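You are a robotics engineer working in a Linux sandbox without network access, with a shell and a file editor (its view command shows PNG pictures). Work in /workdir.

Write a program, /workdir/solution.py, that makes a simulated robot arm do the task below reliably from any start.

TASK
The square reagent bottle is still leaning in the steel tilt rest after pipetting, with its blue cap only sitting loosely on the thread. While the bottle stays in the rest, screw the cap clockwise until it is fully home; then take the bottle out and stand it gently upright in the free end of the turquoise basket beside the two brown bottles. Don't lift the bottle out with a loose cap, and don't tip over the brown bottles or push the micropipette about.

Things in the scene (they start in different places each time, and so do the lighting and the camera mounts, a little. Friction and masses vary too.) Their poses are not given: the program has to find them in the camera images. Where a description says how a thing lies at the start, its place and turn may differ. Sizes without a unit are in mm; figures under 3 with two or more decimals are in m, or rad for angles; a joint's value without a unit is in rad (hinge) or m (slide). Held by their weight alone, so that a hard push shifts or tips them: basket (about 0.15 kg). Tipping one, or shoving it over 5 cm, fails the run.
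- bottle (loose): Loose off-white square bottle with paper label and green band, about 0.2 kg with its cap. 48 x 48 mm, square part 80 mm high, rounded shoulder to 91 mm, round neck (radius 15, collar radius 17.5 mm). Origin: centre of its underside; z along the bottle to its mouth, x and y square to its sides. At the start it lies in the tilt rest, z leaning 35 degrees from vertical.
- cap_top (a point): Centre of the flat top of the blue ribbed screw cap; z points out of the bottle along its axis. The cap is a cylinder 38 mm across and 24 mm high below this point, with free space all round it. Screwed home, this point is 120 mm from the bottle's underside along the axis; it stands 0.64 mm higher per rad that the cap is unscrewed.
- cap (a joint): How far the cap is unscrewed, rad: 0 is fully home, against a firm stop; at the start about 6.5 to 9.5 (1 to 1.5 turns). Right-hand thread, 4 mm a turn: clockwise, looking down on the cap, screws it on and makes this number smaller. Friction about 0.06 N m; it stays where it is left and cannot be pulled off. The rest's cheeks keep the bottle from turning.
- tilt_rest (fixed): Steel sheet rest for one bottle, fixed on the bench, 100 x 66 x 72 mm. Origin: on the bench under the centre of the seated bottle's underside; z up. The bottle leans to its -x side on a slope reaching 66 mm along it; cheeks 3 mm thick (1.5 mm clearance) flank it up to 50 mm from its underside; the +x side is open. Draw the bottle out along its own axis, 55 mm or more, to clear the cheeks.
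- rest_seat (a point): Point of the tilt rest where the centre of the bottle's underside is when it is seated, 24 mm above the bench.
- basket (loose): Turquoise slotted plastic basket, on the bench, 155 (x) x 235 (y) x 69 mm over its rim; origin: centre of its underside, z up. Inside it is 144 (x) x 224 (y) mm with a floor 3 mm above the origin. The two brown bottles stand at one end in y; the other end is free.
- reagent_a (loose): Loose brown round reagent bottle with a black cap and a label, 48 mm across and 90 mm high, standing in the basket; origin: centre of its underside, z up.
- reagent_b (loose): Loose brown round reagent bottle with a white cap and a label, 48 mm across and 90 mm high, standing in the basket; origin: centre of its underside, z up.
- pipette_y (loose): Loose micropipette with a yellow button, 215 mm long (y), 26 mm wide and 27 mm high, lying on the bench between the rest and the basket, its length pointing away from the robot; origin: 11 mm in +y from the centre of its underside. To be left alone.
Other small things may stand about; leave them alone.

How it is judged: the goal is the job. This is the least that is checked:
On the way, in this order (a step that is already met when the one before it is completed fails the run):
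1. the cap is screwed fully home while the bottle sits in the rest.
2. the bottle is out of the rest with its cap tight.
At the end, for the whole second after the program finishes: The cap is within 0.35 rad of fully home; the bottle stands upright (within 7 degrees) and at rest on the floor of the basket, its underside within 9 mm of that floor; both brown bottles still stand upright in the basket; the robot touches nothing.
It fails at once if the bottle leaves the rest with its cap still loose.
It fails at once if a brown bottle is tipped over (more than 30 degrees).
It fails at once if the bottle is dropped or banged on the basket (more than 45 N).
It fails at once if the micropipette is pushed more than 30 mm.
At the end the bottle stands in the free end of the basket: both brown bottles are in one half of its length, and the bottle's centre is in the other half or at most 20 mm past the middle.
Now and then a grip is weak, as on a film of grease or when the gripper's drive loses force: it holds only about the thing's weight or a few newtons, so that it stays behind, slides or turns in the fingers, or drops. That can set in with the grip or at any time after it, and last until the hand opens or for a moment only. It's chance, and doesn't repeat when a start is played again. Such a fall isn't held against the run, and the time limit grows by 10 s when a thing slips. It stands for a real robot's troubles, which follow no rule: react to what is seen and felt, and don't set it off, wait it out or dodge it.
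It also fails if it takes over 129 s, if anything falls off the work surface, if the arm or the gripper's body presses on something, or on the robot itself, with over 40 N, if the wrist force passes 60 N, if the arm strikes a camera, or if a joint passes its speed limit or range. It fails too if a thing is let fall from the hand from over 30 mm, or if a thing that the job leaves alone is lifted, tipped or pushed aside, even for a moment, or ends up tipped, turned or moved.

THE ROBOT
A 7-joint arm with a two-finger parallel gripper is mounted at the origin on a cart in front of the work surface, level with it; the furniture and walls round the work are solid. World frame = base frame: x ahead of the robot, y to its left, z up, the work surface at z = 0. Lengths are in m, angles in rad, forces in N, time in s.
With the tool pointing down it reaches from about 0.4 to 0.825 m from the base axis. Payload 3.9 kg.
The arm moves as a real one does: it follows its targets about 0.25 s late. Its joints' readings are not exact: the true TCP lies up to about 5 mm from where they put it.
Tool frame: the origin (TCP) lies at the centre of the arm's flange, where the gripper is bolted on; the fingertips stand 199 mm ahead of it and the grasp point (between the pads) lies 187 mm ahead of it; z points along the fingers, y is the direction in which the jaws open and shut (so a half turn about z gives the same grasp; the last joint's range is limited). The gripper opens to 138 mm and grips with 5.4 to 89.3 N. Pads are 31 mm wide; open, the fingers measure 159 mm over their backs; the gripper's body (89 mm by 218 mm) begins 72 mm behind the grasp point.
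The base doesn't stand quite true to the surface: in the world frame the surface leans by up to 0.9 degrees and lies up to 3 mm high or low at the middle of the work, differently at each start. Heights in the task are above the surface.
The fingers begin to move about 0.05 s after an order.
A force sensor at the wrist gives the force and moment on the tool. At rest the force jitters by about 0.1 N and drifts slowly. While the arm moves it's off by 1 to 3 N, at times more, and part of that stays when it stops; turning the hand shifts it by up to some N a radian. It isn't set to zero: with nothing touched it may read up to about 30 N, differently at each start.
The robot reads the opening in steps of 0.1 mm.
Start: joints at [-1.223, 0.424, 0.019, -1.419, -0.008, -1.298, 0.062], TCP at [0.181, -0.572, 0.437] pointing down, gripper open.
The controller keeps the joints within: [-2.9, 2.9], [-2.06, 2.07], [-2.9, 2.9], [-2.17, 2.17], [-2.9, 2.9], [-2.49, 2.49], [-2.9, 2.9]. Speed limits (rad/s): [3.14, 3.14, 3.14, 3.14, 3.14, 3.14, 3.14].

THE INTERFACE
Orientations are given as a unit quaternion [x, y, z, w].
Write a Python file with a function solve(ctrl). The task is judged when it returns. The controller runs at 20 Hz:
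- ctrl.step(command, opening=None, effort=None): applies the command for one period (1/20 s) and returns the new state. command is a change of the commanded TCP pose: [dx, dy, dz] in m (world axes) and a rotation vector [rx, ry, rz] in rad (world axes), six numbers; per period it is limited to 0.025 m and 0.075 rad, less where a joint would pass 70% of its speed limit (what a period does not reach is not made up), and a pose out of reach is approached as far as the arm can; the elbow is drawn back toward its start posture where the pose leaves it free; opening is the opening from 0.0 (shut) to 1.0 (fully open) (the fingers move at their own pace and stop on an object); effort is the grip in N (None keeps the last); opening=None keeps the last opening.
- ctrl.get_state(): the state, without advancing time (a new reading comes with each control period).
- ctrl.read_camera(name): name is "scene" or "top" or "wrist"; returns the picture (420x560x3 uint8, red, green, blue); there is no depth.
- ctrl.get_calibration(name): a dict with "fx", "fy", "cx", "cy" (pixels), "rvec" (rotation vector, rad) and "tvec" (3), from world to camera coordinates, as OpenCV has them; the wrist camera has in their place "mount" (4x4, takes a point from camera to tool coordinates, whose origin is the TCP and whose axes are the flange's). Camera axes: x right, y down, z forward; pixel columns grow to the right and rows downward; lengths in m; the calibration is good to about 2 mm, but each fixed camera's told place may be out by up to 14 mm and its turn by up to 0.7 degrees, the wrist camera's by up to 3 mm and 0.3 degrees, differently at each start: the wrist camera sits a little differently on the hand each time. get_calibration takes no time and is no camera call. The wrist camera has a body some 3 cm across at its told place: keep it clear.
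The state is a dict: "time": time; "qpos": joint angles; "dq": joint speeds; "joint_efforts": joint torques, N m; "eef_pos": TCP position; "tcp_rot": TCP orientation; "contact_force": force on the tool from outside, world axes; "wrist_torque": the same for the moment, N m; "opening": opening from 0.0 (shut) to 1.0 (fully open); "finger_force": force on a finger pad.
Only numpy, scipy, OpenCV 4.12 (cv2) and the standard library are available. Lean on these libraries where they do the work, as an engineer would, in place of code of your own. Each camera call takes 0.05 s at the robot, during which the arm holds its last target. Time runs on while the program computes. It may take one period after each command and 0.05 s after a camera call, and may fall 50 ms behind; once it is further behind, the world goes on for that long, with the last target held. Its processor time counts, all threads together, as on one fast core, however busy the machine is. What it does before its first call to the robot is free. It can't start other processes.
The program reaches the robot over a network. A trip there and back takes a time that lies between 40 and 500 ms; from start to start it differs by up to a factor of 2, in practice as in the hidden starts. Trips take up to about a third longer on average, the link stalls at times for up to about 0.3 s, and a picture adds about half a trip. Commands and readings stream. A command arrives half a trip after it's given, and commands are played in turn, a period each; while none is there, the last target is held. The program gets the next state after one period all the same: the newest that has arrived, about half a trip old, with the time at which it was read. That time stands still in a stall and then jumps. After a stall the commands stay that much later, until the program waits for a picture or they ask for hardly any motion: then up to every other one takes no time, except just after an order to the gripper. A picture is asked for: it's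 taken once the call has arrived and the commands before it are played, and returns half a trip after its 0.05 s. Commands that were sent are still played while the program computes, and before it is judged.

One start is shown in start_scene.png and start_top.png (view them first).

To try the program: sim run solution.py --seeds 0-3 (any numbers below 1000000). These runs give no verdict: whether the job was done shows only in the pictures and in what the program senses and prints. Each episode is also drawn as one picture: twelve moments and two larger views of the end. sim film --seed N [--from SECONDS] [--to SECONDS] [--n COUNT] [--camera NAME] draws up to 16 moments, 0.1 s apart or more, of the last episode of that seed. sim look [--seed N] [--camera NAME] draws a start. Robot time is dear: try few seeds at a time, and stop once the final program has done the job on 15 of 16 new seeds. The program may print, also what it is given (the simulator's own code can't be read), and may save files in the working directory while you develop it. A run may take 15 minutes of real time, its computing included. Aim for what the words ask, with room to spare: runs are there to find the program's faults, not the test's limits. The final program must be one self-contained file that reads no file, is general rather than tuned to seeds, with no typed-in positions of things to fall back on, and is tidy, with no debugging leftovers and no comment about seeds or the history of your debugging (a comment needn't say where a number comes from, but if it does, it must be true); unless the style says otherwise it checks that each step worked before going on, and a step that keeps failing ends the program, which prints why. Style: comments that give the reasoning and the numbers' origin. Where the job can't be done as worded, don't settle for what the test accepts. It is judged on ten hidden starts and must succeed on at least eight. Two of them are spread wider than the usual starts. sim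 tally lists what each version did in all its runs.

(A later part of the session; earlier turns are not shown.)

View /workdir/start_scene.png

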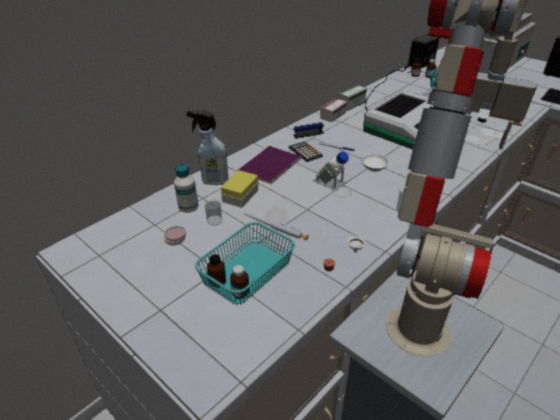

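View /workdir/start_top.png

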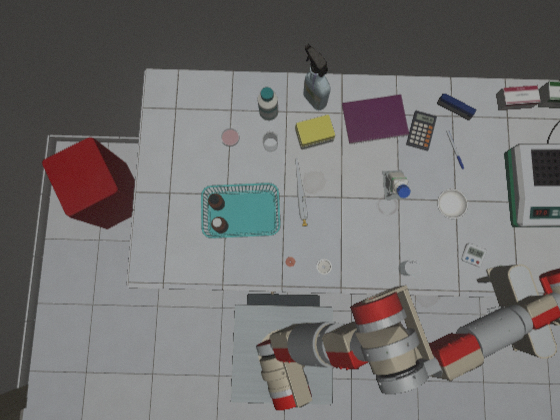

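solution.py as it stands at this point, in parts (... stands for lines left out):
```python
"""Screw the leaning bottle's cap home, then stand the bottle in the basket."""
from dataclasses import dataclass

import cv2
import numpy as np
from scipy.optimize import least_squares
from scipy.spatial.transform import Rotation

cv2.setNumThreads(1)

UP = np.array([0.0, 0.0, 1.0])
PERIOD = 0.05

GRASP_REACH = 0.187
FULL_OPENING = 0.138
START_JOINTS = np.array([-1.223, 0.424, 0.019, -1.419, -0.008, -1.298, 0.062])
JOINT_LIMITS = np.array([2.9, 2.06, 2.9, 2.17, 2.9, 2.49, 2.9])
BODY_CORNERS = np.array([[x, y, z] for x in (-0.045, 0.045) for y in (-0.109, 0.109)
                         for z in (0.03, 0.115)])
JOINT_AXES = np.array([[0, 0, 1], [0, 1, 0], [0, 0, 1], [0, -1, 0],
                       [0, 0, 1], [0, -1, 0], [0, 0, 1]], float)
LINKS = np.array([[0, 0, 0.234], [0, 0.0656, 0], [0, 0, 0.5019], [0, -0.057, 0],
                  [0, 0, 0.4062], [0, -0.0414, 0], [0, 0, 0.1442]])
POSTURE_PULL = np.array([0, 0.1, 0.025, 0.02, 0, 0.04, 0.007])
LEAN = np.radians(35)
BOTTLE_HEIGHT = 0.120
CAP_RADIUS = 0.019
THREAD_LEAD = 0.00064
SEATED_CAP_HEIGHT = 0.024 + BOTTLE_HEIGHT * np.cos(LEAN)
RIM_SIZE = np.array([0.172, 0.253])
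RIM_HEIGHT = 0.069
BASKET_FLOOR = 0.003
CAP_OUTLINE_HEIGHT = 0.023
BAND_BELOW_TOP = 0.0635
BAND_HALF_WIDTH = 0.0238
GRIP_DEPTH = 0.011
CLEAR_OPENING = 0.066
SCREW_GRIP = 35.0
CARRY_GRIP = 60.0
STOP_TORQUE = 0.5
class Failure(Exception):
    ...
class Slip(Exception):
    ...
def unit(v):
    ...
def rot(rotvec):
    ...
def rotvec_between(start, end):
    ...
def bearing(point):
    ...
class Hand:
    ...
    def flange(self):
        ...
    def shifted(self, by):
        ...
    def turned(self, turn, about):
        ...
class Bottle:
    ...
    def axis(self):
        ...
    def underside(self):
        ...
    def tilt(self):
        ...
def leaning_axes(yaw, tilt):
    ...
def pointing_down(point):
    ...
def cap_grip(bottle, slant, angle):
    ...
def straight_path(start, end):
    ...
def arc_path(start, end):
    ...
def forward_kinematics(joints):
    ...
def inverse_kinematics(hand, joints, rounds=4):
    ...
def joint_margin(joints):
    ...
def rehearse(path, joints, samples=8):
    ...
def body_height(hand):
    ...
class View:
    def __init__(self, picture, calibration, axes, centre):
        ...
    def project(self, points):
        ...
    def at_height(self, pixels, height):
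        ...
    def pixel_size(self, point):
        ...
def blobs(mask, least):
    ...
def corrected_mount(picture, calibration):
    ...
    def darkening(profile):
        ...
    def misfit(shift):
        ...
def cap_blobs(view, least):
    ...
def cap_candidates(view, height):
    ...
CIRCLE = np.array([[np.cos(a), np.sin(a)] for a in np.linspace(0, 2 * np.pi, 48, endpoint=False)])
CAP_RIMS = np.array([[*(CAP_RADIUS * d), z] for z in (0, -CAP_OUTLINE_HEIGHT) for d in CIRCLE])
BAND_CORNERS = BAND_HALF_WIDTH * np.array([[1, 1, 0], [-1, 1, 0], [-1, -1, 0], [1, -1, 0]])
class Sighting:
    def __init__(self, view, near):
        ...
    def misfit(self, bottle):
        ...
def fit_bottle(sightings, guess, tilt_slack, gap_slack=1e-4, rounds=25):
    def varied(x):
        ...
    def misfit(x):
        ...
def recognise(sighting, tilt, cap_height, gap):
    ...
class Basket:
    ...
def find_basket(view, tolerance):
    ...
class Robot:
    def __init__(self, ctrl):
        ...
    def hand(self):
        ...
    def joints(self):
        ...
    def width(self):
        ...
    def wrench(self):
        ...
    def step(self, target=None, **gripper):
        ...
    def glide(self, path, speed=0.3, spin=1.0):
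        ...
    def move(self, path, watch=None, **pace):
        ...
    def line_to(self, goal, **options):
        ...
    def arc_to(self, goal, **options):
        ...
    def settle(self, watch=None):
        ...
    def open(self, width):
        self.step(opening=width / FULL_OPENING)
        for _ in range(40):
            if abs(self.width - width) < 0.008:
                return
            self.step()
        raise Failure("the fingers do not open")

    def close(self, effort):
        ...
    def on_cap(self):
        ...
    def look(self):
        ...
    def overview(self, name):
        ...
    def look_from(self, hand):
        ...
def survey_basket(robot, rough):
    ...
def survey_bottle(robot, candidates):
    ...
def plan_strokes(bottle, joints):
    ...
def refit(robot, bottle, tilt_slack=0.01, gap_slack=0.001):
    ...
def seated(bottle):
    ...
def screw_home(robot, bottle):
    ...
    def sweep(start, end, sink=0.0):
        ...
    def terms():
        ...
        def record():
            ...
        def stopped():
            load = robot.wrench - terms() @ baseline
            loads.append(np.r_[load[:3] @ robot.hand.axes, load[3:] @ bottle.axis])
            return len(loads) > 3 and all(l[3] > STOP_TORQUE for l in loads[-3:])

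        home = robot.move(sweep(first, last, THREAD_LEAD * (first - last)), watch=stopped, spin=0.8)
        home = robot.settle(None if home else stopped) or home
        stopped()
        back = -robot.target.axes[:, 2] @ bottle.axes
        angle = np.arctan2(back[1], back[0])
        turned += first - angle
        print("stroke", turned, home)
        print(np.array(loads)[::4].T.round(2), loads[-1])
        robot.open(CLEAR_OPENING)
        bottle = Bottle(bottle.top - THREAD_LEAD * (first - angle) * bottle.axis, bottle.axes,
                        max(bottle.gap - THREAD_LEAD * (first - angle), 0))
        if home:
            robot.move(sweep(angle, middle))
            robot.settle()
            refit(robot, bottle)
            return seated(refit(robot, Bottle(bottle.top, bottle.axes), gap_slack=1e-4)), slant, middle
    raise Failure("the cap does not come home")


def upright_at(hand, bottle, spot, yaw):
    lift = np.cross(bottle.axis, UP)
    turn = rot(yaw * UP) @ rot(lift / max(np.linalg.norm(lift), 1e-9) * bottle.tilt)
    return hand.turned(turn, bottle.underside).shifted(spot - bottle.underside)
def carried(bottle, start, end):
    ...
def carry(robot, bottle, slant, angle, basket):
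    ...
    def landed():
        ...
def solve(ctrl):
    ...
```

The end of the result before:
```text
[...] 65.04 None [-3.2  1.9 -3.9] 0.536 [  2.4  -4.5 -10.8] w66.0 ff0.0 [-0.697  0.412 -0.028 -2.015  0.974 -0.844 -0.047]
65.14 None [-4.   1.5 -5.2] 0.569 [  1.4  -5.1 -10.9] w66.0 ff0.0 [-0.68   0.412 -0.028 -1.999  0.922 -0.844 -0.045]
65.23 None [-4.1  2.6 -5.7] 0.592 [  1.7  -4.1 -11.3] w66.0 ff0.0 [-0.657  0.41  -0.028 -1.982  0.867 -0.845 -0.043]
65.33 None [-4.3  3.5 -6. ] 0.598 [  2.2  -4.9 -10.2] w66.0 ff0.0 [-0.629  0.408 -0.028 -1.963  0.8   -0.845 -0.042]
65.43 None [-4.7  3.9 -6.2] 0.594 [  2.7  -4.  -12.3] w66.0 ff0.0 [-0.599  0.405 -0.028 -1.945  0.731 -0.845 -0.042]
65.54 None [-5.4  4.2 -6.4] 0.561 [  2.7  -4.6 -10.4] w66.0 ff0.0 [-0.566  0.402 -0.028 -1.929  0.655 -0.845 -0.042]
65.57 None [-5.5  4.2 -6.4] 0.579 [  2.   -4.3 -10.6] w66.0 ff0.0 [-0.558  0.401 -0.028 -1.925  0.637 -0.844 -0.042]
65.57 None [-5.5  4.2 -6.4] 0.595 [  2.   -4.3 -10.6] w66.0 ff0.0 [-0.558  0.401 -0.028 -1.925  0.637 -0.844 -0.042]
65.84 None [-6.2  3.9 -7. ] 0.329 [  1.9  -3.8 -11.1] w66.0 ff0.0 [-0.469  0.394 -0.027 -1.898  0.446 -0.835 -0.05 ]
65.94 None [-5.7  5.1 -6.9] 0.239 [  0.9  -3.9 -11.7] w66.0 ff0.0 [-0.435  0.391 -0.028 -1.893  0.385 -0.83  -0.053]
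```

```bash
cd /workdir; cat > solution.py <<'E'
"""Screw the leaning bottle's cap home, then stand the bottle in the basket.

The top camera gives rough places; the wrist camera gives exact ones by fitting a model
(outline of the cap, green band) to its pictures.

The bottle leans toward the robot, and a hand in line with it would fold the elbow past its
limit. So the cap is gripped at a slant: the jaws stay square to the cap's axis while the hand
swings round that axis on a cone. Such strokes are repeated until the wrist feels the stop.
The bottle is then carried by its cap and lowered until the floor of the basket is felt.
If it slips out of the hand, it is looked for and picked up again.

Units are m, rad, N and s.
"""
from dataclasses import dataclass, replace

import cv2
import numpy as np
from scipy.optimize import least_squares
from scipy.spatial.transform import Rotation

cv2.setNumThreads(1)

UP = np.array([0.0, 0.0, 1.0])

# The robot, as given in the task.
PERIOD = 0.05
ARM_LAG = 0.25
GRASP_REACH = 0.187
FULL_OPENING = 0.138
START_JOINTS = np.array([-1.223, 0.424, 0.019, -1.419, -0.008, -1.298, 0.062])
JOINT_LIMITS = np.array([2.9, 2.06, 2.9, 2.17, 2.9, 2.49, 2.9])

# The arm's geometry and the controller's pull toward the start posture (share per period),
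# fitted to logged joint and TCP readings. They serve to foresee which poses are in reach.
JOINT_AXES = np.array([[0, 0, 1], [0, 1, 0], [0, 0, 1], [0, -1, 0],
                       [0, 0, 1], [0, -1, 0], [0, 0, 1]], float)
LINKS = np.array([[0, 0, 0.234], [0, 0.0656, 0], [0, 0, 0.5019], [0, -0.057, 0],
                  [0, 0, 0.4062], [0, -0.0414, 0], [0, 0, 0.1442]])
POSTURE_PULL = np.array([0, 0.1, 0.025, 0.02, 0, 0.04, 0.007])

# Points on the hand, in the tool frame, that must stay clear of things: the gripper's body
# (89 x 218 mm, ending 115 mm ahead of the flange), the camera, and an allowance for the wrist.
HAND_HULL = np.array(
    [[x, y, z] for x in (-0.045, 0.045) for y in np.linspace(-0.109, 0.109, 7) for z in (0.03, 0.115)]
    + [[0.085, -0.012, 0.02]]
    + [[x, y, z] for x in (-0.05, 0.05) for y in (-0.05, 0.05) for z in (-0.1, -0.2)])

# The things, as given in the task.
LEAN = np.radians(35)
BOTTLE_HEIGHT = 0.120
CAP_RADIUS = 0.019
THREAD_LEAD = 0.00064
USUAL_GAP = 8 * THREAD_LEAD  # the cap starts 6.5 to 9.5 rad open
RIM_HEIGHT = 0.069
BASKET_FLOOR = 0.003

# Measured in wrist pictures. The visible rim is larger than the basket's nominal size.
RIM_SIZE = np.array([0.172, 0.253])
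CAP_OUTLINE_HEIGHT = 0.023
BAND_BELOW_TOP = 0.0635  # with the cap home
BAND_HALF_WIDTH = 0.0238

# Ways the bottle may lie: its tilt and the height of the middle of its cap (108 mm up its axis).
IN_REST = (LEAN, 0.024 + 0.108 * np.cos(LEAN))
ANY_WAY = (IN_REST, (0.0, 0.108), (np.radians(65), 0.067), (np.radians(90), 0.024))

GRIP_DEPTH = 0.011  # mid-cap; a slanted pad reaches 20 mm further and just clears the shoulder
CLEAR_OPENING = 0.072  # 17 mm a side; the moving hand was seen to stray up to 9 mm
SCREW_GRIP = 35.0  # the pads slide on the cap at about 1 N m, which limits the load on the stop
CARRY_GRIP = 60.0
STOP_TORQUE = 0.45  # the thread's friction and the sensor's noise were seen to stay under 0.2 N m
CARRY_HEIGHT = 0.23  # of the grasp point: the underside then clears the brown bottles by 25 mm


class Failure(Exception):
    """A step cannot be done; this ends the program."""


class Mishap(Exception):
    """A try at moving the bottle went wrong; it is looked for and picked up again."""


# ---------------------------------------------------------------- geometry

def unit(vector):
    return vector / np.linalg.norm(vector)


def rot(rotvec):
    return Rotation.from_rotvec(rotvec).as_matrix()


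def rotvec_between(start, end):
    return Rotation.from_matrix(end @ start.T).as_rotvec()


def bearing(vector):
    return np.arctan2(vector[1], vector[0])


def leaning_axes(yaw, tilt):
    """Axes whose z leans by `tilt` toward their -x side, as the bottle's do in the rest."""
    return Rotation.from_euler("ZY", [yaw, -tilt]).as_matrix()


@dataclass
class Frame:
    """A point with a set of axes (the columns of `axes`), in the world frame."""
    point: np.ndarray
    axes: np.ndarray

    @property
    def axis(self):
        return self.axes[:, 2]

    def shifted(self, by):
        return replace(self, point=self.point + by)

    def turned(self, turn, about):
        return replace(self, point=about + turn @ (self.point - about), axes=turn @ self.axes)


class Hand(Frame):
    """The grasp point with the tool's axes."""

    @property
    def flange(self):
        return self.point - GRASP_REACH * self.axis


@dataclass
class Bottle(Frame):
    """The top of the cap with the bottle's axes; the cap stands `gap` higher than when home."""
    gap: float = 0.0

    @property
    def underside(self):
        return self.point - (BOTTLE_HEIGHT + self.gap) * self.axis

    @property
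    def tilt(self):
        return np.arccos(np.clip(self.axis[2], -1, 1))

    def carried(self, start, end):
        """Where it is once the hand that holds it has gone from `start` to `end`."""
        return self.turned(end.axes @ start.axes.T, start.point).shifted(end.point - start.point)


@dataclass
class Basket:
    centre: np.ndarray
    to_free_end: np.ndarray

    def across_and_along(self, points):
        offsets = points - self.centre
        return offsets @ np.cross(self.to_free_end, UP), offsets @ self.to_free_end


def pointing_down(point):
    """The hand's easiest pose over a point, with its camera on the side away from the base."""
    return Hand(point, rot(bearing(point) * UP) @ np.diag([1.0, -1.0, -1.0]))


def cap_grip(bottle, slant, angle):
    """The hand on the cap, `slant` off its axis and `angle` round it from its upper side."""
    upper_side = leaning_axes(bearing(-bottle.axis), bottle.tilt)
    axes = upper_side @ Rotation.from_euler("ZY", [angle, slant]).as_matrix()
    return Hand(bottle.point - GRIP_DEPTH * bottle.axis, axes @ np.diag([1.0, -1.0, -1.0]))


def backed_off(hand):
    """The hand drawn back along its fingers, far enough for them to clear the cap."""
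    return hand.shifted(-0.045 * hand.axis)


def upright_at(hand, bottle, spot, yaw=0.0):
    """The pose in which the hand holds the bottle upright with its underside at `spot`."""
    righting = Rotation.align_vectors([UP], [bottle.axis])[0].as_matrix()
    return hand.turned(rot(yaw * UP) @ righting, bottle.underside).shifted(spot - bottle.underside)


def straight_path(start, end):
    """A path is a function from the share done, 0 to 1, to a pose of the hand."""
    turn = rotvec_between(start.axes, end.axes)
    return lambda s: Hand(start.point + s * (end.point - start.point), rot(s * turn) @ start.axes)


def arc_path(start, end):
    """A path round the base: a long straight one would pass too near it for the elbow."""
    swing, base = (bearing(end.point) - bearing(start.point)) * UP, np.zeros(3)
    rest_of_it = straight_path(start, end.turned(rot(-swing), base))
    return lambda s: rest_of_it(s).turned(rot(s * swing), base)


# ---------------------------------------------------------------- reach and clearance

def forward_kinematics(joints):
    """The hand's pose and its Jacobian."""
    frame, point, origins, axes = np.eye(3), np.zeros(3), [], []
    for link, axis, turn in zip(LINKS, JOINT_AXES, rot(JOINT_AXES * joints[:, None])):
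        point = point + frame @ link
        origins.append(point)
        axes.append(frame @ axis)
        frame = frame @ turn
    point = point + GRASP_REACH * frame[:, 2]
    jacobian = np.hstack([np.cross(axes, point - origins), axes]).T
    return Hand(point, frame * [-1, -1, 1]), jacobian


def foresee(hand, joints):
    """The joints the controller will take for a nearby pose, and the margin (rad) they leave.

    The margin is to the joint limits, a stretched elbow or a straight wrist: near any of them
    the controller would fall behind its commands.
    """
    for pull_periods in (3, 3, 3, 0):
        now, jacobian = forward_kinematics(joints)
        error = np.r_[hand.point - now.point, rotvec_between(now.axes, hand.axes)]
        pull = pull_periods * POSTURE_PULL * (START_JOINTS - joints)
        damped = jacobian @ jacobian.T + 1e-5 * np.eye(6)
        change = pull + jacobian.T @ np.linalg.solve(damped, error - jacobian @ pull)
        joints = joints + change / max(1.0, np.abs(change).max() / 0.4)
    if np.linalg.norm(error) > 0.02:
        return joints, -1.0
    return joints, min((JOINT_LIMITS - np.abs(joints)).min(), -joints[3] - 0.45, -joints[5] - 0.25)


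def rehearse(path, joints, samples=8):
    """The joints at the end of a path and the least margin along it."""
    least = np.inf
    for s in np.linspace(0, 1, samples + 1)[1:]:
        joints, margin = foresee(path(s), joints)
        least = min(least, margin)
    return joints, least


def clearance(hand, basket, seat, elsewhere):
    """Height of the hand's hull over basket and rest, and over a height `elsewhere`."""
    hull = hand.flange + HAND_HULL @ hand.axes.T
    across, along = basket.across_and_along(hull)
    over_basket = (np.abs(np.c_[across, along]) < RIM_SIZE / 2 + 0.01).all(axis=1)
    over_rest = np.linalg.norm((hull - seat)[:, :2], axis=1) < 0.09
    # 10 mm over the brown bottles (93 mm), the rim (69 mm) and the rest (72 mm).
    heights = np.select([over_basket & (along < 0), over_basket, over_rest], [0.103, 0.079, 0.082])
    return (hull[:, 2] - np.maximum(heights, elsewhere)).min()


# ---------------------------------------------------------------- vision

class View:
    """A picture with its camera's pose. Colours are scaled so that the white bench is 1."""

    def __init__(self, picture, calibration, camera):
        self.focal = np.array([calibration["fx"], calibration["fy"]])
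        self.middle = np.array([calibration["cx"], calibration["cy"]])
        self.camera = camera
        # In wrist pictures the gripper's body fills the rows from about 320 on.
        white = np.percentile(picture[:320:6, ::6].reshape(-1, 3), 80, axis=0)
        self.red, self.green, self.blue = cv2.split(picture / white.astype(np.float32))

    def project(self, points):
        local = (points - self.camera.point) @ self.camera.axes
        return local[..., :2] / local[..., 2:] * self.focal + self.middle

    def at_height(self, pixels, height):
        flat = (pixels - self.middle) / self.focal
        rays = np.concatenate([flat, np.ones_like(flat[..., :1])], axis=-1) @ self.camera.axes.T
        return self.camera.point + rays * (height - self.camera.point[2]) / rays[..., 2:]

    def pixel_size(self, point):
        return (point - self.camera.point) @ self.camera.axis / self.focal[0]


def pixels_of(mask):
    return np.argwhere(mask)[:, ::-1]


def blobs(mask, least_area):
    _, labels, stats, _ = cv2.connectedComponentsWithStats(mask.astype(np.uint8))
    return [pixels_of(labels[y:y + h, x:x + w] == label) + [x, y]
            for label, (x, y, w, h, area) in enumerate(stats) if label and area >= least_area]


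def corrected_mount(picture, calibration):
    """The wrist camera's pose on the hand, shifted so that the open fingertips are seen where
    they are. The told place is up to 3 mm out, which would put every grip off the cap's axis.
    """
    told = np.array(calibration["mount"], float)
    camera = Frame(told[:3, 3], told[:3, :3])
    view = View(picture, calibration, camera)

    def darkening(profile):
        drop = np.maximum(-np.diff(profile), 0)
        near = np.flatnonzero(np.abs(np.arange(len(drop)) - drop.argmax()) <= 3)
        return np.average(near + 0.5, weights=drop[near] + 1e-9)

    marks, seen = [], []
    for side in (-1, 1):
        # The pad's inner edge gives a column, the tip's edge toward the camera a row. Their
        # places in the tool frame are means over pictures from many starts.
        inner, outer = np.array([[0, side * 0.0694, 0.199], [0.015, side * 0.075, 0.199]])
        u, v = np.rint(view.project(inner)).astype(int)
        columns = u + side * np.arange(-20, 21)
        column = columns[0] + side * darkening(view.green[v - 10:v + 11, columns].mean(axis=0))
        columns = round(column) + side * np.arange(7, 17)
        row = v - 50 + darkening(view.green[v - 50:v - 10, columns].mean(axis=1))
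        marks.append([inner, outer])
        seen.append([column, row])

    def misfit(shift):
        return (np.diagonal(view.project(np.array(marks) - shift), axis1=1, axis2=2) - seen).ravel()

    fit = least_squares(misfit, np.zeros(3), x_scale=0.001)
    # Something dark behind a finger would spoil the fit; the told place is then the better one.
    plausible = np.linalg.norm(fit.x) < 0.006 and np.abs(fit.fun).max() < 2.5
    return camera.shifted(fit.x) if plausible else camera


def blue_blobs(view, least_area):
    """The cap's blue exceeds its other colours by 0.3 to 0.4; its edge lies at half of that."""
    return blobs(view.blue - np.maximum(view.red, view.green) > 0.15, least_area)


def cap_candidates(view, height):
    """Places of blue blobs in the arm's reach, the most cap-like in size and shape first."""
    ranked = []
    for pixels in blue_blobs(view, 25):
        point = view.at_height(pixels.mean(axis=0), height)
        sides = np.array(cv2.minAreaRect(pixels.astype(np.float32))[1]) + 1
        oddness = np.abs(np.log(sides * view.pixel_size(point) / (2 * CAP_RADIUS))).sum()
        if oddness < 0.9 and 0.25 < np.hypot(*point[:2]) < 0.82 and point[0] > 0.1:
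            ranked.append((oddness, point))
    return [point for _, point in sorted(ranked, key=lambda item: item[0])]


CIRCLE = np.array([[np.cos(a), np.sin(a)] for a in np.linspace(0, 2 * np.pi, 48, endpoint=False)])
CAP_RIMS = np.array([[*(CAP_RADIUS * d), z] for z in (0, -CAP_OUTLINE_HEIGHT) for d in CIRCLE])
BAND_CORNERS = BAND_HALF_WIDTH * np.array([[1, 1, 0], [-1, 1, 0], [-1, -1, 0], [1, -1, 0]])


class Sighting:
    """What a wrist picture shows of the bottle: how far the cap's outline reaches in each of
    48 directions, and the pixels of the green band."""

    def __init__(self, view, cap, size):
        self.view = view
        self.cap_middle = cap.mean(axis=0)
        reach = cap @ CIRCLE.T
        self.reach = reach.max(axis=0) + 0.3  # the edge lies a little beyond the last pixel's centre
        # Where the outline borders on something dark, a finger may be covering the cap.
        beyond = np.rint(cap[reach.argmax(axis=0)] + 4 * CIRCLE).astype(int) + 4
        self.free = np.pad(view.green, 4)[beyond[:, 1], beyond[:, 0]] > 0.6
        band = pixels_of(view.green - np.maximum(view.red, view.blue) > 0.1)
        band = band[np.linalg.norm(band - self.cap_middle, axis=1) * size < 0.085]
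        self.band = band[::1 + len(band) // 100]

    @classmethod
    def near(cls, view, point):
        """The sighting of the cap nearest to `point`, or None if too little of one shows."""
        size, expected = view.pixel_size(point), view.project(point)
        caps = blue_blobs(view, 0.2 * np.pi * (CAP_RADIUS / size) ** 2)
        misses = [np.linalg.norm(cap.mean(axis=0) - expected) * size for cap in caps]
        if not caps or min(misses) > 0.08:
            return None
        sighting = cls(view, caps[np.argmin(misses)], size)
        return sighting if sighting.free.sum() >= 12 and len(sighting.band) >= 8 else None

    def misfit(self, bottle):
        """Distances in pixels between the picture and a bottle in this pose."""
        rims = self.view.project(bottle.point + CAP_RIMS @ bottle.axes.T)
        outline = ((rims @ CIRCLE.T).max(axis=0) - self.reach)[self.free]
        middle = bottle.point - (BAND_BELOW_TOP + bottle.gap) * bottle.axis
        corners = self.view.project(middle + BAND_CORNERS @ bottle.axes.T)
        sides = np.roll(corners, -1, axis=0) - corners
        offsets = self.band[:, None] - corners
        along = np.clip((offsets * sides).sum(axis=2) / (sides ** 2).sum(axis=1), 0, 1)
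        band = np.linalg.norm(offsets - along[..., None] * sides, axis=2).min(axis=1)
        return np.r_[outline, 0.4 * band]  # the band is some pixels wide, so it counts less

    def fit(self, guess, tilt_slack, gap_slack=1e-4):
        """The best pose near `guess` and its mean misfit. One picture cannot tell tilt from gap
        well, so each is held near the guess by as much as it is known beforehand."""
        def varied(x):
            return Bottle(guess.point + x[:3], rot(x[3:6]) @ guess.axes, guess.gap + x[6])

        slack = np.array([0.05, 0.05, 0.05, tilt_slack, tilt_slack, 1.0, gap_slack])
        fit = least_squares(lambda x: np.r_[self.misfit(varied(x)), x / slack], np.zeros(7),
                            loss="soft_l1", x_scale=[0.001] * 3 + [0.02] * 3 + [0.001],
                            max_nfev=25, ftol=1e-3)
        return varied(fit.x), np.mean(np.minimum(np.abs(fit.fun[:-7]), 3.0))

    def best_fit(self, guesses, *slacks):
        """The best pose from several guesses, or None if none matches (good fits are 0.5 px out)."""
        bottle, error = min((self.fit(guess, *slacks) for guess in guesses), key=lambda fit: fit[1])
        print("  fit err %.2f gap %.1f tilt %.1f" % (error, 1000 * bottle.gap, np.degrees(bottle.tilt)), 1000 * (bottle.point - guesses[0].point), self.free.sum(), len(self.band))  # DEV
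        return bottle if error < 1.0 else None

    def guess(self, tilt, cap_height, gap):
        """A first pose for a bottle of that tilt: the best of 24 directions of lean."""
        middle = self.view.at_height(self.cap_middle, cap_height)
        turns = [leaning_axes(yaw, tilt) for yaw in np.linspace(0, 2 * np.pi, 24, endpoint=False)]
        return min((Bottle(middle + 0.012 * axes[:, 2], axes, gap) for axes in turns),
                   key=lambda bottle: np.sqrt(np.abs(self.misfit(bottle))).sum())


def find_basket(view, tolerance):
    """The basket from its rim, or None if that is not within `tolerance` of its size."""
    turquoise = ((np.minimum(view.green, view.blue) - view.red > 0.15)
                 & (view.green > 0.85 * view.blue))
    joined = cv2.morphologyEx(turquoise.astype(np.uint8), cv2.MORPH_CLOSE, np.ones((3, 3)))
    for pixels in sorted(blobs(joined, 500), key=len, reverse=True):
        hull = cv2.convexHull(pixels.astype(np.int32))[:, 0]
        outline = view.at_height(hull, RIM_HEIGHT)[:, :2].astype(np.float32)
        corners = cv2.boxPoints(cv2.minAreaRect(outline))
        sides = sorted([corners[1] - corners[0], corners[2] - corners[1]], key=np.linalg.norm)
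        scale = np.linalg.norm(sides, axis=1) / RIM_SIZE
        inside = cv2.fillConvexPoly(np.zeros_like(joined), hull, 1) > 0
        brown = pixels_of(inside & (view.green < 0.5) & (view.red > view.blue))
        print("  basket", scale, corners.mean(axis=0), len(brown) / inside.sum())  # DEV
        if np.abs(scale - 1).max() > tolerance or len(brown) < 0.01 * inside.sum():
            continue
        # A rim that looks too large is nearer to the camera, which tells the bench's height.
        camera = view.camera.point
        rim = camera + (np.r_[corners.mean(axis=0), RIM_HEIGHT] - camera) / scale.mean()
        along = np.r_[unit(sides[1]), 0.0]
        brown_end = np.sign(np.median((view.at_height(brown, 0.05) - rim) @ along))
        return Basket(rim - RIM_HEIGHT * UP, -brown_end * along)
    return None


# ---------------------------------------------------------------- the robot

class Robot:
    """Keeps the commanded pose, since commands are changes of it, and reads the sensors."""

    def __init__(self, ctrl):
        self.ctrl = ctrl
        self.state = ctrl.get_state()
        self.target = forward_kinematics(START_JOINTS)[0]
        self.wrist = ctrl.get_calibration("wrist")
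        self.mount = corrected_mount(ctrl.read_camera("wrist"), self.wrist)

    @property
    def hand(self):
        axes = Rotation.from_quat(self.state["tcp_rot"]).as_matrix()
        return Hand(self.state["eef_pos"] + GRASP_REACH * axes[:, 2], axes)

    @property
    def joints(self):
        return np.array(self.state["qpos"])

    @property
    def width(self):
        return self.state["opening"] * FULL_OPENING

    @property
    def force(self):
        return np.array(self.state["contact_force"])

    @property
    def moment(self):
        """The moment about the grasp point, to which a force on the cap adds nothing."""
        return self.state["wrist_torque"] - np.cross(GRASP_REACH * self.hand.axis, self.force)

    def step(self, target=None, **gripper):
        target = target or self.target
        turn = rotvec_between(self.target.axes, target.axes)
        self.state = self.ctrl.step(np.r_[target.flange - self.target.flange, turn], **gripper)
        self.target = target

    def move(self, path, speed=0.38, spin=1.1, until=None):
        """Follows a path with smooth ramps; True if `until` ended it early. The paces stay
        under the controller's 0.5 m/s and 1.5 rad/s, beyond which motion would be lost."""
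        poses = [path(s) for s in np.linspace(0, 1, 9)]
        cruise = 8 * max(max(np.linalg.norm(b.flange - a.flange) / speed,
                             np.linalg.norm(b.point - a.point) / speed,
                             np.linalg.norm(rotvec_between(a.axes, b.axes)) / spin)
                         for a, b in zip(poses, poses[1:]))
        ramp = np.hanning(round(min(0.6, 0.15 + cruise) / PERIOD) + 2)[1:-1]
        pace = np.convolve(np.ones(int(cruise / PERIOD) + 1), ramp)
        for s in np.cumsum(pace) / pace.sum():
            self.step(path(s))
            if until and until():
                return True
        return False

    def line_to(self, goal, **options):
        return self.move(straight_path(self.target, goal), **options)

    def arc_to(self, goal, **options):
        return self.move(arc_path(self.target, goal), **options)

    def settle(self, watch=None):
        """Holds until the readings show the hand at rest near its target, 1.5 s at most."""
        trail = {}  # by the readings' time, as that stands still while the link stalls
        for _ in range(30):
            self.step()
            if watch:
                watch()
            hand = self.hand
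            trail[self.state["time"]] = np.r_[hand.point, hand.flange]
            if (len(trail) > 8 and np.ptp(list(trail.values())[-3:], axis=0).max() < 0.0005
                    and np.linalg.norm(hand.flange - self.target.flange) < 0.005):
                return

    def open(self, width=CLEAR_OPENING, watch=None):
        for _ in range(40):
            self.step(opening=width / FULL_OPENING)
            if watch:
                watch()
            if self.width > width - 0.012:
                return
        raise Failure("the fingers do not open")

    def on_cap(self):
        return abs(self.width - 2 * CAP_RADIUS) < 0.005

    def grip_cap(self, effort):
        """Shuts the fingers; True once they press on something as wide as the cap."""
        for _ in range(30):
            self.step(opening=0.0, effort=effort)
            if self.on_cap() and self.state["finger_force"] > 0.6 * effort:
                return True
        return False

    def look(self):
        picture = self.ctrl.read_camera("wrist")
        self.state = self.ctrl.get_state()
        hand = self.hand
        print("t=%.1f" % self.state["time"], end="")  # DEV
        camera = Frame(hand.flange + hand.axes @ self.mount.point, hand.axes @ self.mount.axes)
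        return View(picture, self.wrist, camera)

    def look_from(self, hand):
        self.arc_to(hand)
        self.settle()
        return self.look()

    def overview(self):
        calibration = self.ctrl.get_calibration("top")
        axes = rot(np.ravel(calibration["rvec"])).T
        camera = Frame(-axes @ np.ravel(calibration["tvec"]), axes)
        return View(self.ctrl.read_camera("top"), calibration, camera)

    def measure(self, guesses, *slacks):
        """The bottle's pose from where the hand is, or None if two pictures do not show it."""
        for _ in range(2):
            sighting = Sighting.near(self.look(), guesses[0].point)
            bottle = sighting and sighting.best_fit(guesses, *slacks)
            if bottle:
                return bottle
        return None


# ---------------------------------------------------------------- finding things

def survey_basket(robot, rough):
    """Looks straight down on the basket; the top camera alone may be 30 mm out."""
    across = np.cross(rough.to_free_end, UP)
    across *= np.sign(across @ rough.centre)
    axes = np.column_stack([across, np.cross(-UP, across), -UP])
    # From these heights the whole rim fits into the part of the picture above the fingers.
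    for height in (0.33, 0.39):
        place = np.r_[rough.centre[:2], height] - robot.mount.point[0] * across
        basket = find_basket(robot.look_from(Hand(place, axes)), 0.04)
        if basket:
            return basket
    raise Failure("the wrist camera does not find the basket")


def survey_bottle(robot, candidates, ways, gap, tilt_slack):
    """Looks down on each candidate in turn until one is the bottle; None if none is."""
    for point in candidates[:3]:
        sighting = Sighting.near(robot.look_from(pointing_down(np.r_[point[:2], 0.24])), point)
        bottle = sighting and sighting.best_fit([sighting.guess(*way, gap) for way in ways], tilt_slack)
        if bottle:
            return bottle
    return None


def look_over_bench(robot):
    """The rough basket and the bottle's possible places, from the top camera."""
    for _ in range(2):
        view = robot.overview()
        basket, candidates = find_basket(view, 0.2), cap_candidates(view, IN_REST[1])
        if basket and candidates:
            return basket, candidates
        # The arm may be hiding one of them: swing it further away from the bench.
        robot.arc_to(robot.target.turned(rot(-0.4 * UP), np.zeros(3)))
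        robot.settle()
    raise Failure("the top camera does not show both the basket and a blue cap")


def find_again(robot):
    """Finds the bottle after a mishap: first under the hand, then with the top camera."""
    robot.open(FULL_OPENING)
    above = np.r_[robot.target.point[:2], 0.33]
    robot.line_to(replace(robot.target, point=above))
    candidates = cap_candidates(robot.look_from(pointing_down(above)), 0.06)
    bottle = survey_bottle(robot, candidates, ANY_WAY, 0.0, 0.2)
    if not bottle:
        robot.arc_to(forward_kinematics(START_JOINTS)[0])
        robot.settle()
        bottle = survey_bottle(robot, cap_candidates(robot.overview(), 0.06), ANY_WAY, 0.0, 0.2)
    if not bottle:
        raise Failure("the bottle cannot be found again")
    return bottle


# ---------------------------------------------------------------- screwing the cap home

def plan_strokes(robot, bottle, basket):
    """The slant of the grip, and the angles at which a clockwise stroke starts and ends.

    More slant keeps the wrist further from the shoulder but swings the arm more, so the least
    slant that allows a stroke of 120 degrees is taken, or else the one with the longest stroke.
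    """
    angles = np.radians(np.arange(-80, 81, 5))
    middle = len(angles) // 2
    longest, chosen = [], None
    for slant in np.radians([30, 37, 45, 52]):
        start, _ = rehearse(arc_path(robot.target, cap_grip(bottle, slant, 0)), robot.joints, 4)
        usable = np.zeros(len(angles), bool)
        for outward in (range(middle, len(angles)), range(middle, -1, -1)):
            joints = start
            for i in outward:
                hand = cap_grip(bottle, slant, angles[i])
                joints, margin = foresee(hand, joints)
                # Small things of unknown height may stand about, so the hand keeps well up.
                usable[i] = margin > 0.05 and clearance(hand, basket, bottle.underside, 0.085) > 0
        found = np.flatnonzero(usable)
        run = max(np.split(found, np.flatnonzero(np.diff(found) > 1) + 1), key=len)
        if len(run) > len(longest):
            longest, chosen = angles[run], slant
        if len(longest) > 24:
            break
    if len(longest) < 9:
        raise Failure("the arm cannot swing round the cap where it is")
    return chosen, longest[-1], longest[0]


def swing(bottle, slant, start, end):
    return lambda s: cap_grip(bottle, slant, start + s * (end - start))


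def stroke(bottle, slant, start, end, spin):
    """A swing with the cap in the fingers. It sinks with the thread, and it is led outward by
    as much as the lagging arm cuts the corner, which would press the bottle into the rest."""
    wrist_radius = (GRASP_REACH + LINKS[-1, 2]) * np.sin(slant)
    corner = wrist_radius * (spin * ARM_LAG) ** 2 / 2

    def pose(s):
        hand = swing(bottle, slant, start, end)(s)
        outward = unit(np.cross(bottle.axis, hand.axes[:, 1]))
        lead = corner * min(1.0, 8 * s, 8 * (1 - s))
        return hand.shifted(lead * outward - s * (start - end) * THREAD_LEAD * bottle.axis)

    return pose


class StopSensor:
    """Feels for the cap's stop. The hand's weight and the sensor's offset change the reading
    as the hand swings, so they are learnt on each empty swing back and taken off."""

    def __init__(self, robot, bottle):
        self.robot, self.bottle = robot, bottle
        self.empty, self.torques = [], {}
        self.felt = False
        self.dev = []  # DEV

    def reading(self):
        """The torque about the cap's axis, after 1, cos and sin of the hand's angle round it."""
        direction = unit((self.robot.hand.axis @ self.bottle.axes)[:2])
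        return np.r_[1.0, direction, self.robot.moment @ self.bottle.axis]

    def learn(self):
        self.empty.append(self.reading())
        self.f0 = self.robot.force  # DEV

    def feel(self):
        empty, reading = np.array(self.empty), self.reading()
        weights = np.linalg.lstsq(empty[:, :3], empty[:, 3], rcond=1e-3)[0]
        self.torques[self.robot.state["time"]] = reading[3] - reading[:3] @ weights
        latest = list(self.torques.values())[-3:]
        self.dev.append(np.linalg.norm(self.robot.force - self.f0))  # DEV
        self.felt |= len(latest) == 3 and min(latest) > STOP_TORQUE
        return self.felt


def measure_in_rest(robot, bottle):
    """The cap's place and gap anew. Play in the joints shifts the place by some mm with the
    arm's pose, so it is measured where the grip is made. The rest's direction is kept."""
    seen = robot.measure([bottle], 0.015, 0.001)
    if not seen or np.linalg.norm(seen.point - bottle.point) > 0.025:
        raise Failure("the bottle is not seen in its place in the rest")
    return replace(seen, axes=bottle.axes)


def screw_home(robot, bottle, basket):
    """Returns the bottle, and the slant and angle of a grip in easy reach, with the open
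    fingers round the tight cap in that grip."""
    slant, start, end = plan_strokes(robot, bottle, basket)
    print("plan", np.degrees([slant, start, end]), bottle.point, bottle.axis)  # DEV
    robot.step(opening=CLEAR_OPENING / FULL_OPENING)
    robot.arc_to(backed_off(cap_grip(bottle, slant, end)))
    robot.settle()
    bottle = measure_in_rest(robot, bottle)
    robot.line_to(cap_grip(bottle, slant, end), speed=0.1)
    angle, stops, misses, spin = end, 0, 0, 0.85
    # Only the stop tells that the cap is home: in a weak grip the hand turns without it.
    for _ in range(int(9.5 / (start - end)) + 6):
        sensor = StopSensor(robot, bottle)
        robot.move(swing(bottle, slant, angle, start), until=sensor.learn)
        robot.settle(sensor.learn)
        bottle, angle = measure_in_rest(robot, bottle), start
        robot.line_to(cap_grip(bottle, slant, start), speed=0.05)
        if not robot.grip_cap(SCREW_GRIP):
            print("MISS", robot.width, robot.state["finger_force"])  # DEV
            misses += 1
            if misses > 3:
                raise Failure("the fingers do not get hold of the cap")
            robot.open()
            continue
        robot.move(stroke(bottle, slant, start, end, spin), spin=spin, until=sensor.feel)
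        for _ in range(round(ARM_LAG / PERIOD) + 1):
            robot.step()
            sensor.feel()
        robot.open(watch=sensor.feel)
        angle = bearing(-robot.target.axis @ bottle.axes)
        print("  stroke %.2f" % (start - angle), sensor.felt, "torque %.2f" % max(sensor.torques.values()), "force", np.array(sensor.dev[::8]).round(), round(max(sensor.dev)))  # DEV
        sunk = np.clip((start - angle) * THREAD_LEAD, 0, max(bottle.gap, 0))
        bottle = replace(bottle.shifted(-sunk * bottle.axis), gap=bottle.gap - sunk)
        if sensor.felt:
            stops += 1
            robot.move(swing(bottle, slant, angle, (start + end) / 2))
            robot.settle()
            bottle, angle = measure_in_rest(robot, bottle), (start + end) / 2
            # The gap, seen to about 0.3 mm, must agree; or else a second stroke must.
            if bottle.gap < 0.001 or stops > 1:
                return replace(bottle, gap=0.0), slant, angle
    raise Failure("the cap does not come home")


# ---------------------------------------------------------------- moving the bottle

def lifted(hand):
    return replace(hand, point=np.r_[hand.point[:2], CARRY_HEIGHT])


def plan_placing(hand, bottle, joints, basket, seat):
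    """The spot in the basket and the turn about the vertical for a bottle held like this, or
    None. The first spot is near the middle of the free half. The second, nearer its end, lets
    a hand that holds the bottle from the side keep its body outside the rim."""
    for along in (0.05, 0.072):
        spot = basket.centre + along * basket.to_free_end + BASKET_FLOOR * UP
        options = []
        for yaw in np.radians(np.arange(-180, 180, 30)):
            down = upright_at(hand, bottle, spot, yaw)
            if clearance(down, basket, seat, 0.05) < 0:
                continue
            path = arc_path(hand, lifted(down))
            above, on_the_way = rehearse(path, joints)
            _, lowering = rehearse(straight_path(path(1), down), above, 2)
            if min(on_the_way, lowering) > 0.03:
                # Prefer room at the joints and little turning, and keep the hand from
                # reaching far over the bench, where tall things may stand.
                overreach = max(np.hypot(*down.flange[:2]) - 0.62, 0)
                options.append((min(lowering, 0.4) - 0.1 * abs(yaw) - 3 * overreach, yaw))
        if options:
            return spot, max(options)[1]
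    return None


def plan_grips(robot, bottle, basket, seat):
    """Yields grips (slant, angle) in which the bottle can be taken up as it lies now and stood
    in the basket, the least slanted first."""
    tips = np.array([[x, y, 0.012] for x in (-0.0155, 0.0155) for y in (-0.046, 0.046)])
    for slant in np.radians([35, 50, 65, 78, 90, 100]):
        options = []
        for angle in np.radians(np.arange(-180, 180, 20)):
            hand = cap_grip(bottle, slant, angle)
            # No fingertip may come further below the cap's middle than a lying bottle allows.
            if ((tips @ hand.axes[2]).min() < -max(hand.point[2] - 0.02, 0.021)
                    or clearance(hand, basket, seat, 0.035) < 0):
                continue
            joints, margin = rehearse(arc_path(robot.target, hand), robot.joints)
            if margin > 0.03:
                turn = np.linalg.norm(rotvec_between(robot.target.axes, hand.axes))
                options.append((0.2 * turn - min(margin, 0.3), angle, hand, joints))
        for _, angle, hand, joints in sorted(options, key=lambda option: option[0])[:2]:
            up = lifted(hand)
            if plan_placing(up, bottle.carried(hand, up), foresee(up, joints)[0], basket, seat):
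                yield slant, angle
                break


def reach_for(robot, bottle, basket, seat):
    """Brings the open fingers round the cap of a bottle that lies anywhere; returns the bottle."""
    grip = next(plan_grips(robot, bottle, basket, seat), None)
    if not grip:
        raise Failure("the arm cannot take the bottle as it lies now")
    print("regrip", np.degrees(grip), bottle.point, bottle.axis)  # DEV
    robot.step(opening=0.062 / FULL_OPENING)  # narrow, as things may be close by
    ready = backed_off(cap_grip(bottle, *grip))
    robot.arc_to(lifted(ready))
    robot.line_to(ready, speed=0.2)
    robot.settle()
    seen = robot.measure([bottle], 0.05)
    if not seen:
        raise Mishap("the bottle is not seen from close by")
    # Follow the small change of the bottle's axis without turning round it.
    turn = Rotation.align_vectors([seen.axis], [bottle.axis])[0].as_matrix()
    hand = Hand(seen.point - GRIP_DEPTH * seen.axis, turn @ ready.axes)
    if seen.point[2] < 0.045:
        hand = hand.shifted(0.004 * UP)  # the fingertips would come within 5 mm of the bench
    tare = robot.force
    if robot.line_to(hand, speed=0.03, until=lambda: np.linalg.norm(robot.force - tare) > 10):
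        robot.line_to(ready, speed=0.1)
        raise Mishap("the fingers met something on their way to the cap")
    return seen


def measure_in_hand(robot, expected):
    """The held bottle's pose. In a weak grip it may have slid, or swung about the jaws' axis."""
    if not robot.on_cap():
        raise Mishap("the bottle slipped out of the fingers")
    hand = robot.hand
    swung = [expected.turned(rot(angle * hand.axes[:, 1]), hand.point) for angle in (0, -0.4, 0.4)]
    return robot.measure(swung, 0.2) or expected


def take_up(robot, bottle, seat):
    """Grips the cap between the fingers and lifts the bottle; returns it as it is then held."""
    if not robot.grip_cap(CARRY_GRIP):
        raise Mishap("the fingers did not get hold of the cap")
    grip, tare = robot.target, robot.force

    def trouble():
        return not robot.on_cap() or np.linalg.norm(robot.force - tare) > 30

    in_rest = np.linalg.norm(bottle.underside - seat) < 0.03
    # Out of the rest along the bottle's own axis: 55 mm clear the cheeks.
    if ((in_rest and robot.line_to(grip.shifted(0.065 * bottle.axis), speed=0.07, until=trouble))
            or robot.line_to(lifted(robot.target), speed=0.15, until=trouble)):
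        if robot.on_cap():
            robot.line_to(grip, speed=0.05)
        raise Mishap("the bottle stuck or stayed behind")
    robot.settle()
    return measure_in_hand(robot, bottle.carried(grip, robot.hand))


def lower_to_floor(robot):
    """Lowers the bottle until the floor bears it. Force is acted on about 0.6 s late and rises
    by about 3 N a mm, so 5 mm/s keeps the push near a third of the 45 N that count as a bang."""
    tare, lowest = robot.force[2], robot.target.shifted(-0.028 * UP)

    def borne():
        return robot.force[2] - tare > 3.5

    for _ in range(4):
        robot.line_to(lowest, speed=0.005, until=lambda: borne() or not robot.on_cap())
        robot.settle()
        print("  floor", robot.force[2] - tare, robot.target.point[2] - lowest.point[2])  # DEV
        if borne():  # still so at rest, so it was no jolt of the moving arm
            return
        if not robot.on_cap():
            raise Mishap("the bottle slipped out of the fingers")
    raise Failure("the floor of the basket was not felt")


def stand_in_basket(robot, bottle, basket, seat):
    """Carries the held bottle over, sets it down and lets go; returns it as it is then seen."""
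    held = robot.hand
    plan = plan_placing(held, bottle, robot.joints, basket, seat)
    if not plan:
        raise Failure("the arm cannot stand the bottle in the basket as it is held")
    spot, yaw = plan
    print("place", np.degrees(yaw), spot)  # DEV
    down = upright_at(held, bottle, spot, yaw)

    def lost():
        return not robot.on_cap()

    # The stop 30 mm over the floor leaves room for a bottle that has slid in the fingers.
    if (robot.arc_to(lifted(down), speed=0.3, spin=0.9, until=lost)
            or robot.line_to(down.shifted(0.03 * UP), speed=0.12, until=lost)):
        raise Mishap("the bottle slipped out of the fingers")
    robot.settle()
    bottle = measure_in_hand(robot, bottle.carried(held, robot.hand))
    # The floor's height is known to a few mm; the slow descent starts 12 mm over it.
    held = robot.hand
    robot.line_to(upright_at(held, bottle, spot + 0.012 * UP), speed=0.05, spin=0.5)
    robot.settle()
    lower_to_floor(robot)
    bottle = bottle.carried(held, robot.hand)
    robot.open(0.085)
    robot.line_to(backed_off(robot.target).shifted(0.02 * UP), speed=0.12)
    robot.settle()
    bottle = robot.measure([bottle], 0.2)
    if not bottle:
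        raise Mishap("the bottle is not seen where it was put")
    return bottle


def stands_in_free_end(bottle, basket):
    across, along = basket.across_and_along(bottle.underside)
    print("  placed?", across, along, bottle.underside[2] - basket.centre[2])  # DEV
    return (bottle.tilt < np.radians(6) and abs(across) < 0.06 and 0 < along < 0.1
            and abs(bottle.underside[2] - basket.centre[2] - BASKET_FLOOR) < 0.015)


def do_job(robot):
    rough_basket, candidates = look_over_bench(robot)
    basket = survey_basket(robot, rough_basket)
    bottle = survey_bottle(robot, candidates, [IN_REST], USUAL_GAP, 0.01)
    if not bottle:
        raise Failure("no bottle is found leaning in the rest")
    bottle = replace(bottle, axes=leaning_axes(bearing(-bottle.axis), LEAN))
    bottle, slant, angle = screw_home(robot, bottle, basket)
    seat = bottle.underside
    robot.line_to(cap_grip(bottle, slant, angle), speed=0.05)
    for attempt in range(4):
        try:
            if attempt:
                bottle = reach_for(robot, bottle, basket, seat)
            bottle = stand_in_basket(robot, take_up(robot, bottle, seat), basket, seat)
            if stands_in_free_end(bottle, basket):
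                return
            raise Mishap("the bottle does not stand in the free end")
        except Mishap as mishap:
            print(f"Trying again: {mishap}.")
        bottle = find_again(robot)
        if np.linalg.norm(bottle.underside - basket.centre) < 0.2:  # the fall may have shifted it
            basket = survey_basket(robot, basket)
        if stands_in_free_end(bottle, basket):
            return
    raise Failure("the bottle could not be stood in the basket in four tries")


def solve(ctrl):
    np.set_printoptions(precision=3, suppress=True, linewidth=200)  # DEV
    try:
        do_job(Robot(ctrl))
        print("Done: the cap is home and the bottle stands in the free end of the basket.")
    except Failure as failure:
        print(f"Stopped: {failure}.")
E
mv solution.py src.py; cat > dev.sh <<'E'
grep -v '# DEV' src.py > solution.py; cat src.py $2 wrap.py > dev.py; sim run dev.py --seeds $1
E
time sh dev.sh 1-3
```

```text
seed 1: ran (77.89 s, 0.2 s of it while the program computed)
  peaks (forces smoothed over 0.04 s; joint_speed as a share of its limit): {'wrist_N': 16.23, 'joint_speed': 0.28}
  printed:
      basket [0.978 0.972] [ 0.516 -0.066] 0.07114427860696518
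    t=5.2  basket [0.986 0.984] [ 0.53  -0.079] 0.04181100264043991
    t=9.0  fit err 0.30 gap 5.1 tilt 35.4 [-0.055 -1.165 -3.721] 48 79
    plan [ 37.  55. -70.] [0.345 0.294 0.119] [-0.47  -0.329  0.819]
    t=12.8  fit err 0.40 gap 5.4 tilt 34.8 [1.172 6.649 6.993] 48 88
    t=17.7  fit err 0.50 gap 5.8 tilt 34.6 [ 2.2   -9.295 -1.624] 42 89
      stroke 2.18 False torque 0.16 force [ 1.  3.  7. 10. 10. 11.  7.  8.  8.  5.] 12
    t=26.8  fit err 0.50 gap 4.9 tilt 34.6 [0.895 0.268 0.702] 48 93
      stroke 2.18 False torque 0.13 force [ 2.  2.  7. 13. 15. 13. 14. 11.  8.  4.] 15
    t=35.4  fit err 0.50 gap 3.5 tilt 34.5 [-0.65   1.015 -0.071] 48 95
      stroke 2.18 False torque 0.19 force [ 2.  1.  8. 10. 11. 11. 10.  9.  7.  3.] 12
    t=44.1  fit err 0.53 gap 2.1 tilt 34.2 [ 0.177 -0.17   0.197] 48 95
      stroke 2.18 False torque 0.23 force [ 0.  1.  9.  8. 11. 11. 10.  8.  4.  2.] 12
    t=52.7  fit err 0.52 gap 0.7 tilt 34.4 [ 0.068 -0.327 -0.144] 48 98
      stroke 1.49 True torque 1.00 force [ 1.  2.  8. 10. 11. 12. 11. 10.] 14
    t=58.6  fit err 0.52 gap 0.1 tilt 34.4 [-4.073  3.835 -0.818] 48 87
    t=63.4  fit err 0.46 gap 0.0 tilt 34.2 [-2.01  -0.945  0.103] 16 85
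    place 0.0 [ 0.528 -0.129 -0.003]
    t=68.5  fit err 0.53 gap 0.0 tilt 1.0 [ 0.404 -0.358 -0.381] 21 98
      floor 12.28496397610438 0.014991150442477882
    t=76.4  fit err 0.37 gap 0.0 tilt 0.7 [-1.41  -2.564 -1.994] 48 87
      placed? -0.00015457093868646767 0.052253597675798596 0.0032527667340569166
    Done: the cap is home and the bottle stands in the free end of the basket.
    d/r9749.pk
seed 2: ran (65.56 s, 0.26 s of it while the program computed)
  peaks (forces smoothed over 0.04 s; joint_speed as a share of its limit): {'wrist_N': 12.26, 'joint_speed': 0.44}
  printed:
      basket [1.002 1.001] [0.554 0.22 ] 0.08058326937835764
    t=5.4  basket [0.993 0.989] [0.54  0.221] 0.05110359912507457
    t=9.0  fit err 0.31 gap 5.1 tilt 35.2 [ -1.919   1.768 -10.869] 47 70
    plan [ 45.  50. -60.] [ 0.331 -0.296  0.111] [-0.468  0.332  0.819]
    t=12.2  fit err 0.43 gap 5.5 tilt 35.1 [6.127 3.109 7.116] 48 86
    t=16.7  fit err 0.58 gap 5.1 tilt 34.6 [-8.151 -7.339 -0.251] 48 94
      stroke 1.92 False torque 0.27 force [ 2.  5.  7. 10.  6.  8.  7.  7.  8.] 10
    t=24.7  fit err 0.60 gap 3.6 tilt 34.7 [-0.005 -0.28   0.044] 48 99
      stroke 1.92 False torque 0.12 force [ 3.  5.  4.  4.  5.  6. 11. 12.  8.] 13
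    t=32.5  fit err 0.58 gap 2.3 tilt 34.6 [ 0.168  0.56  -0.05 ] 48 90
      stroke 1.92 False torque 0.31 force [2. 3. 2. 4. 3. 5. 7. 9. 7. 1.] 10
    t=40.4  fit err 0.59 gap 1.0 tilt 35.0 [0.206 0.285 0.051] 48 90
      stroke 1.92 True torque 0.94 force [ 2.  3.  3.  5.  4.  5.  8.  8. 10.] 10
    t=47.3  fit err 0.57 gap 0.7 tilt 34.3 [ 1.033  3.363 -1.587] 47 99
    t=51.7t=52.1place -29.999999999999996 [ 0.531  0.171 -0.001]
    t=57.2  fit err 0.54 gap 0.0 tilt 0.3 [ 0.286 -1.512  0.051] 19 89
      floor 11.534257317158051 0.016973451327433622
    t=64.1  fit err 0.44 gap 0.0 tilt 0.4 [-1.04   1.017 -1.255] 38 84
      placed? 0.00138897234103642 0.050122308654113726 0.0053218148849635966
    Done: the cap is home and the bottle stands in the free end of the basket.
    d/r2559.pk
seed 3: ran (78.13 s, 0.26 s of it while the program computed)
  peaks (forces smoothed over 0.04 s; joint_speed as a share of its limit): {'wrist_N': 12.51, 'joint_speed': 0.57}
  printed:
      basket [0.998 0.994] [ 0.513 -0.15 ] 0.0674800796812749
    t=5.1  basket [0.977 0.982] [ 0.515 -0.133] 0.05590644429093062
    t=8.4  fit err 0.35 gap 5.1 tilt 36.9 [-1.659 -1.384 -7.202] 48 75
    plan [ 30.  75. -45.] [0.45  0.192 0.115] [-0.569  0.075  0.819]
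    t=11.6  fit err 0.39 gap 6.0 tilt 35.8 [3.974 4.021 5.103] 48 87
    t=17.0  fit err 0.49 gap 6.7 tilt 35.2 [-0.173 -8.642  2.506] 31 86
      stroke 2.09 False torque 0.15 force [2. 3. 6. 3. 3. 3. 3. 4. 4. 6.] 7
    t=26.2  fit err 0.49 gap 6.1 tilt 35.1 [-0.784 -0.989 -0.912] 39 87
      stroke 2.09 False torque 0.18 force [ 1.  2. 11. 11. 12.  4.  6.  6.  7.  7.] 14
    t=35.1  fit err 0.52 gap 4.6 tilt 34.9 [-0.095 -0.908 -0.295] 38 89
      stroke 2.09 False torque 0.17 force [ 1.  3. 10.  9.  9.  5.  6.  6.  5.  8.] 12
    t=43.9  fit err 0.49 gap 3.2 tilt 35.0 [0.163 0.926 0.432] 39 91
      stroke 2.09 False torque 0.24 force [1. 3. 8. 7. 5. 3. 2. 5. 5. 9.] 10
    t=52.8  fit err 0.53 gap 1.9 tilt 35.0 [0.104 0.363 0.222] 40 92
      stroke 1.65 True torque 1.25 force [1. 1. 8. 7. 5. 4. 5. 8.] 10
    t=59.1  fit err 0.53 gap 0.8 tilt 35.3 [-1.108  1.283 -1.937] 44 100
    t=63.8  fit err 0.46 gap -0.0 tilt 35.8 [-2.376 -0.441  0.462] 19 87
    place 0.0 [ 0.508 -0.182 -0.006]
    t=68.8  fit err 0.48 gap -0.0 tilt 1.2 [-0.875 -0.113 -1.401] 19 94
      floor 11.836382838685651 0.01573451327433628
    t=76.6  fit err 0.39 gap 0.0 tilt 3.2 [-6.069 -2.081 -2.724] 48 99
      placed? 0.0012328810176735604 0.05046019830728878 0.0033617110420358504
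    Done: the cap is home and the bottle stands in the free end of the basket.
    d/r3922.pk
seed 1 drawn, picture: /workdir/pics/film_26_1.png
seed 2 drawn, picture: /workdir/pics/film_26_2.png
seed 3 drawn, picture: /workdir/pics/film_26_3.png
3 run

real	2m44.722s
user	0m0.064s
sys	0m0.036s
```

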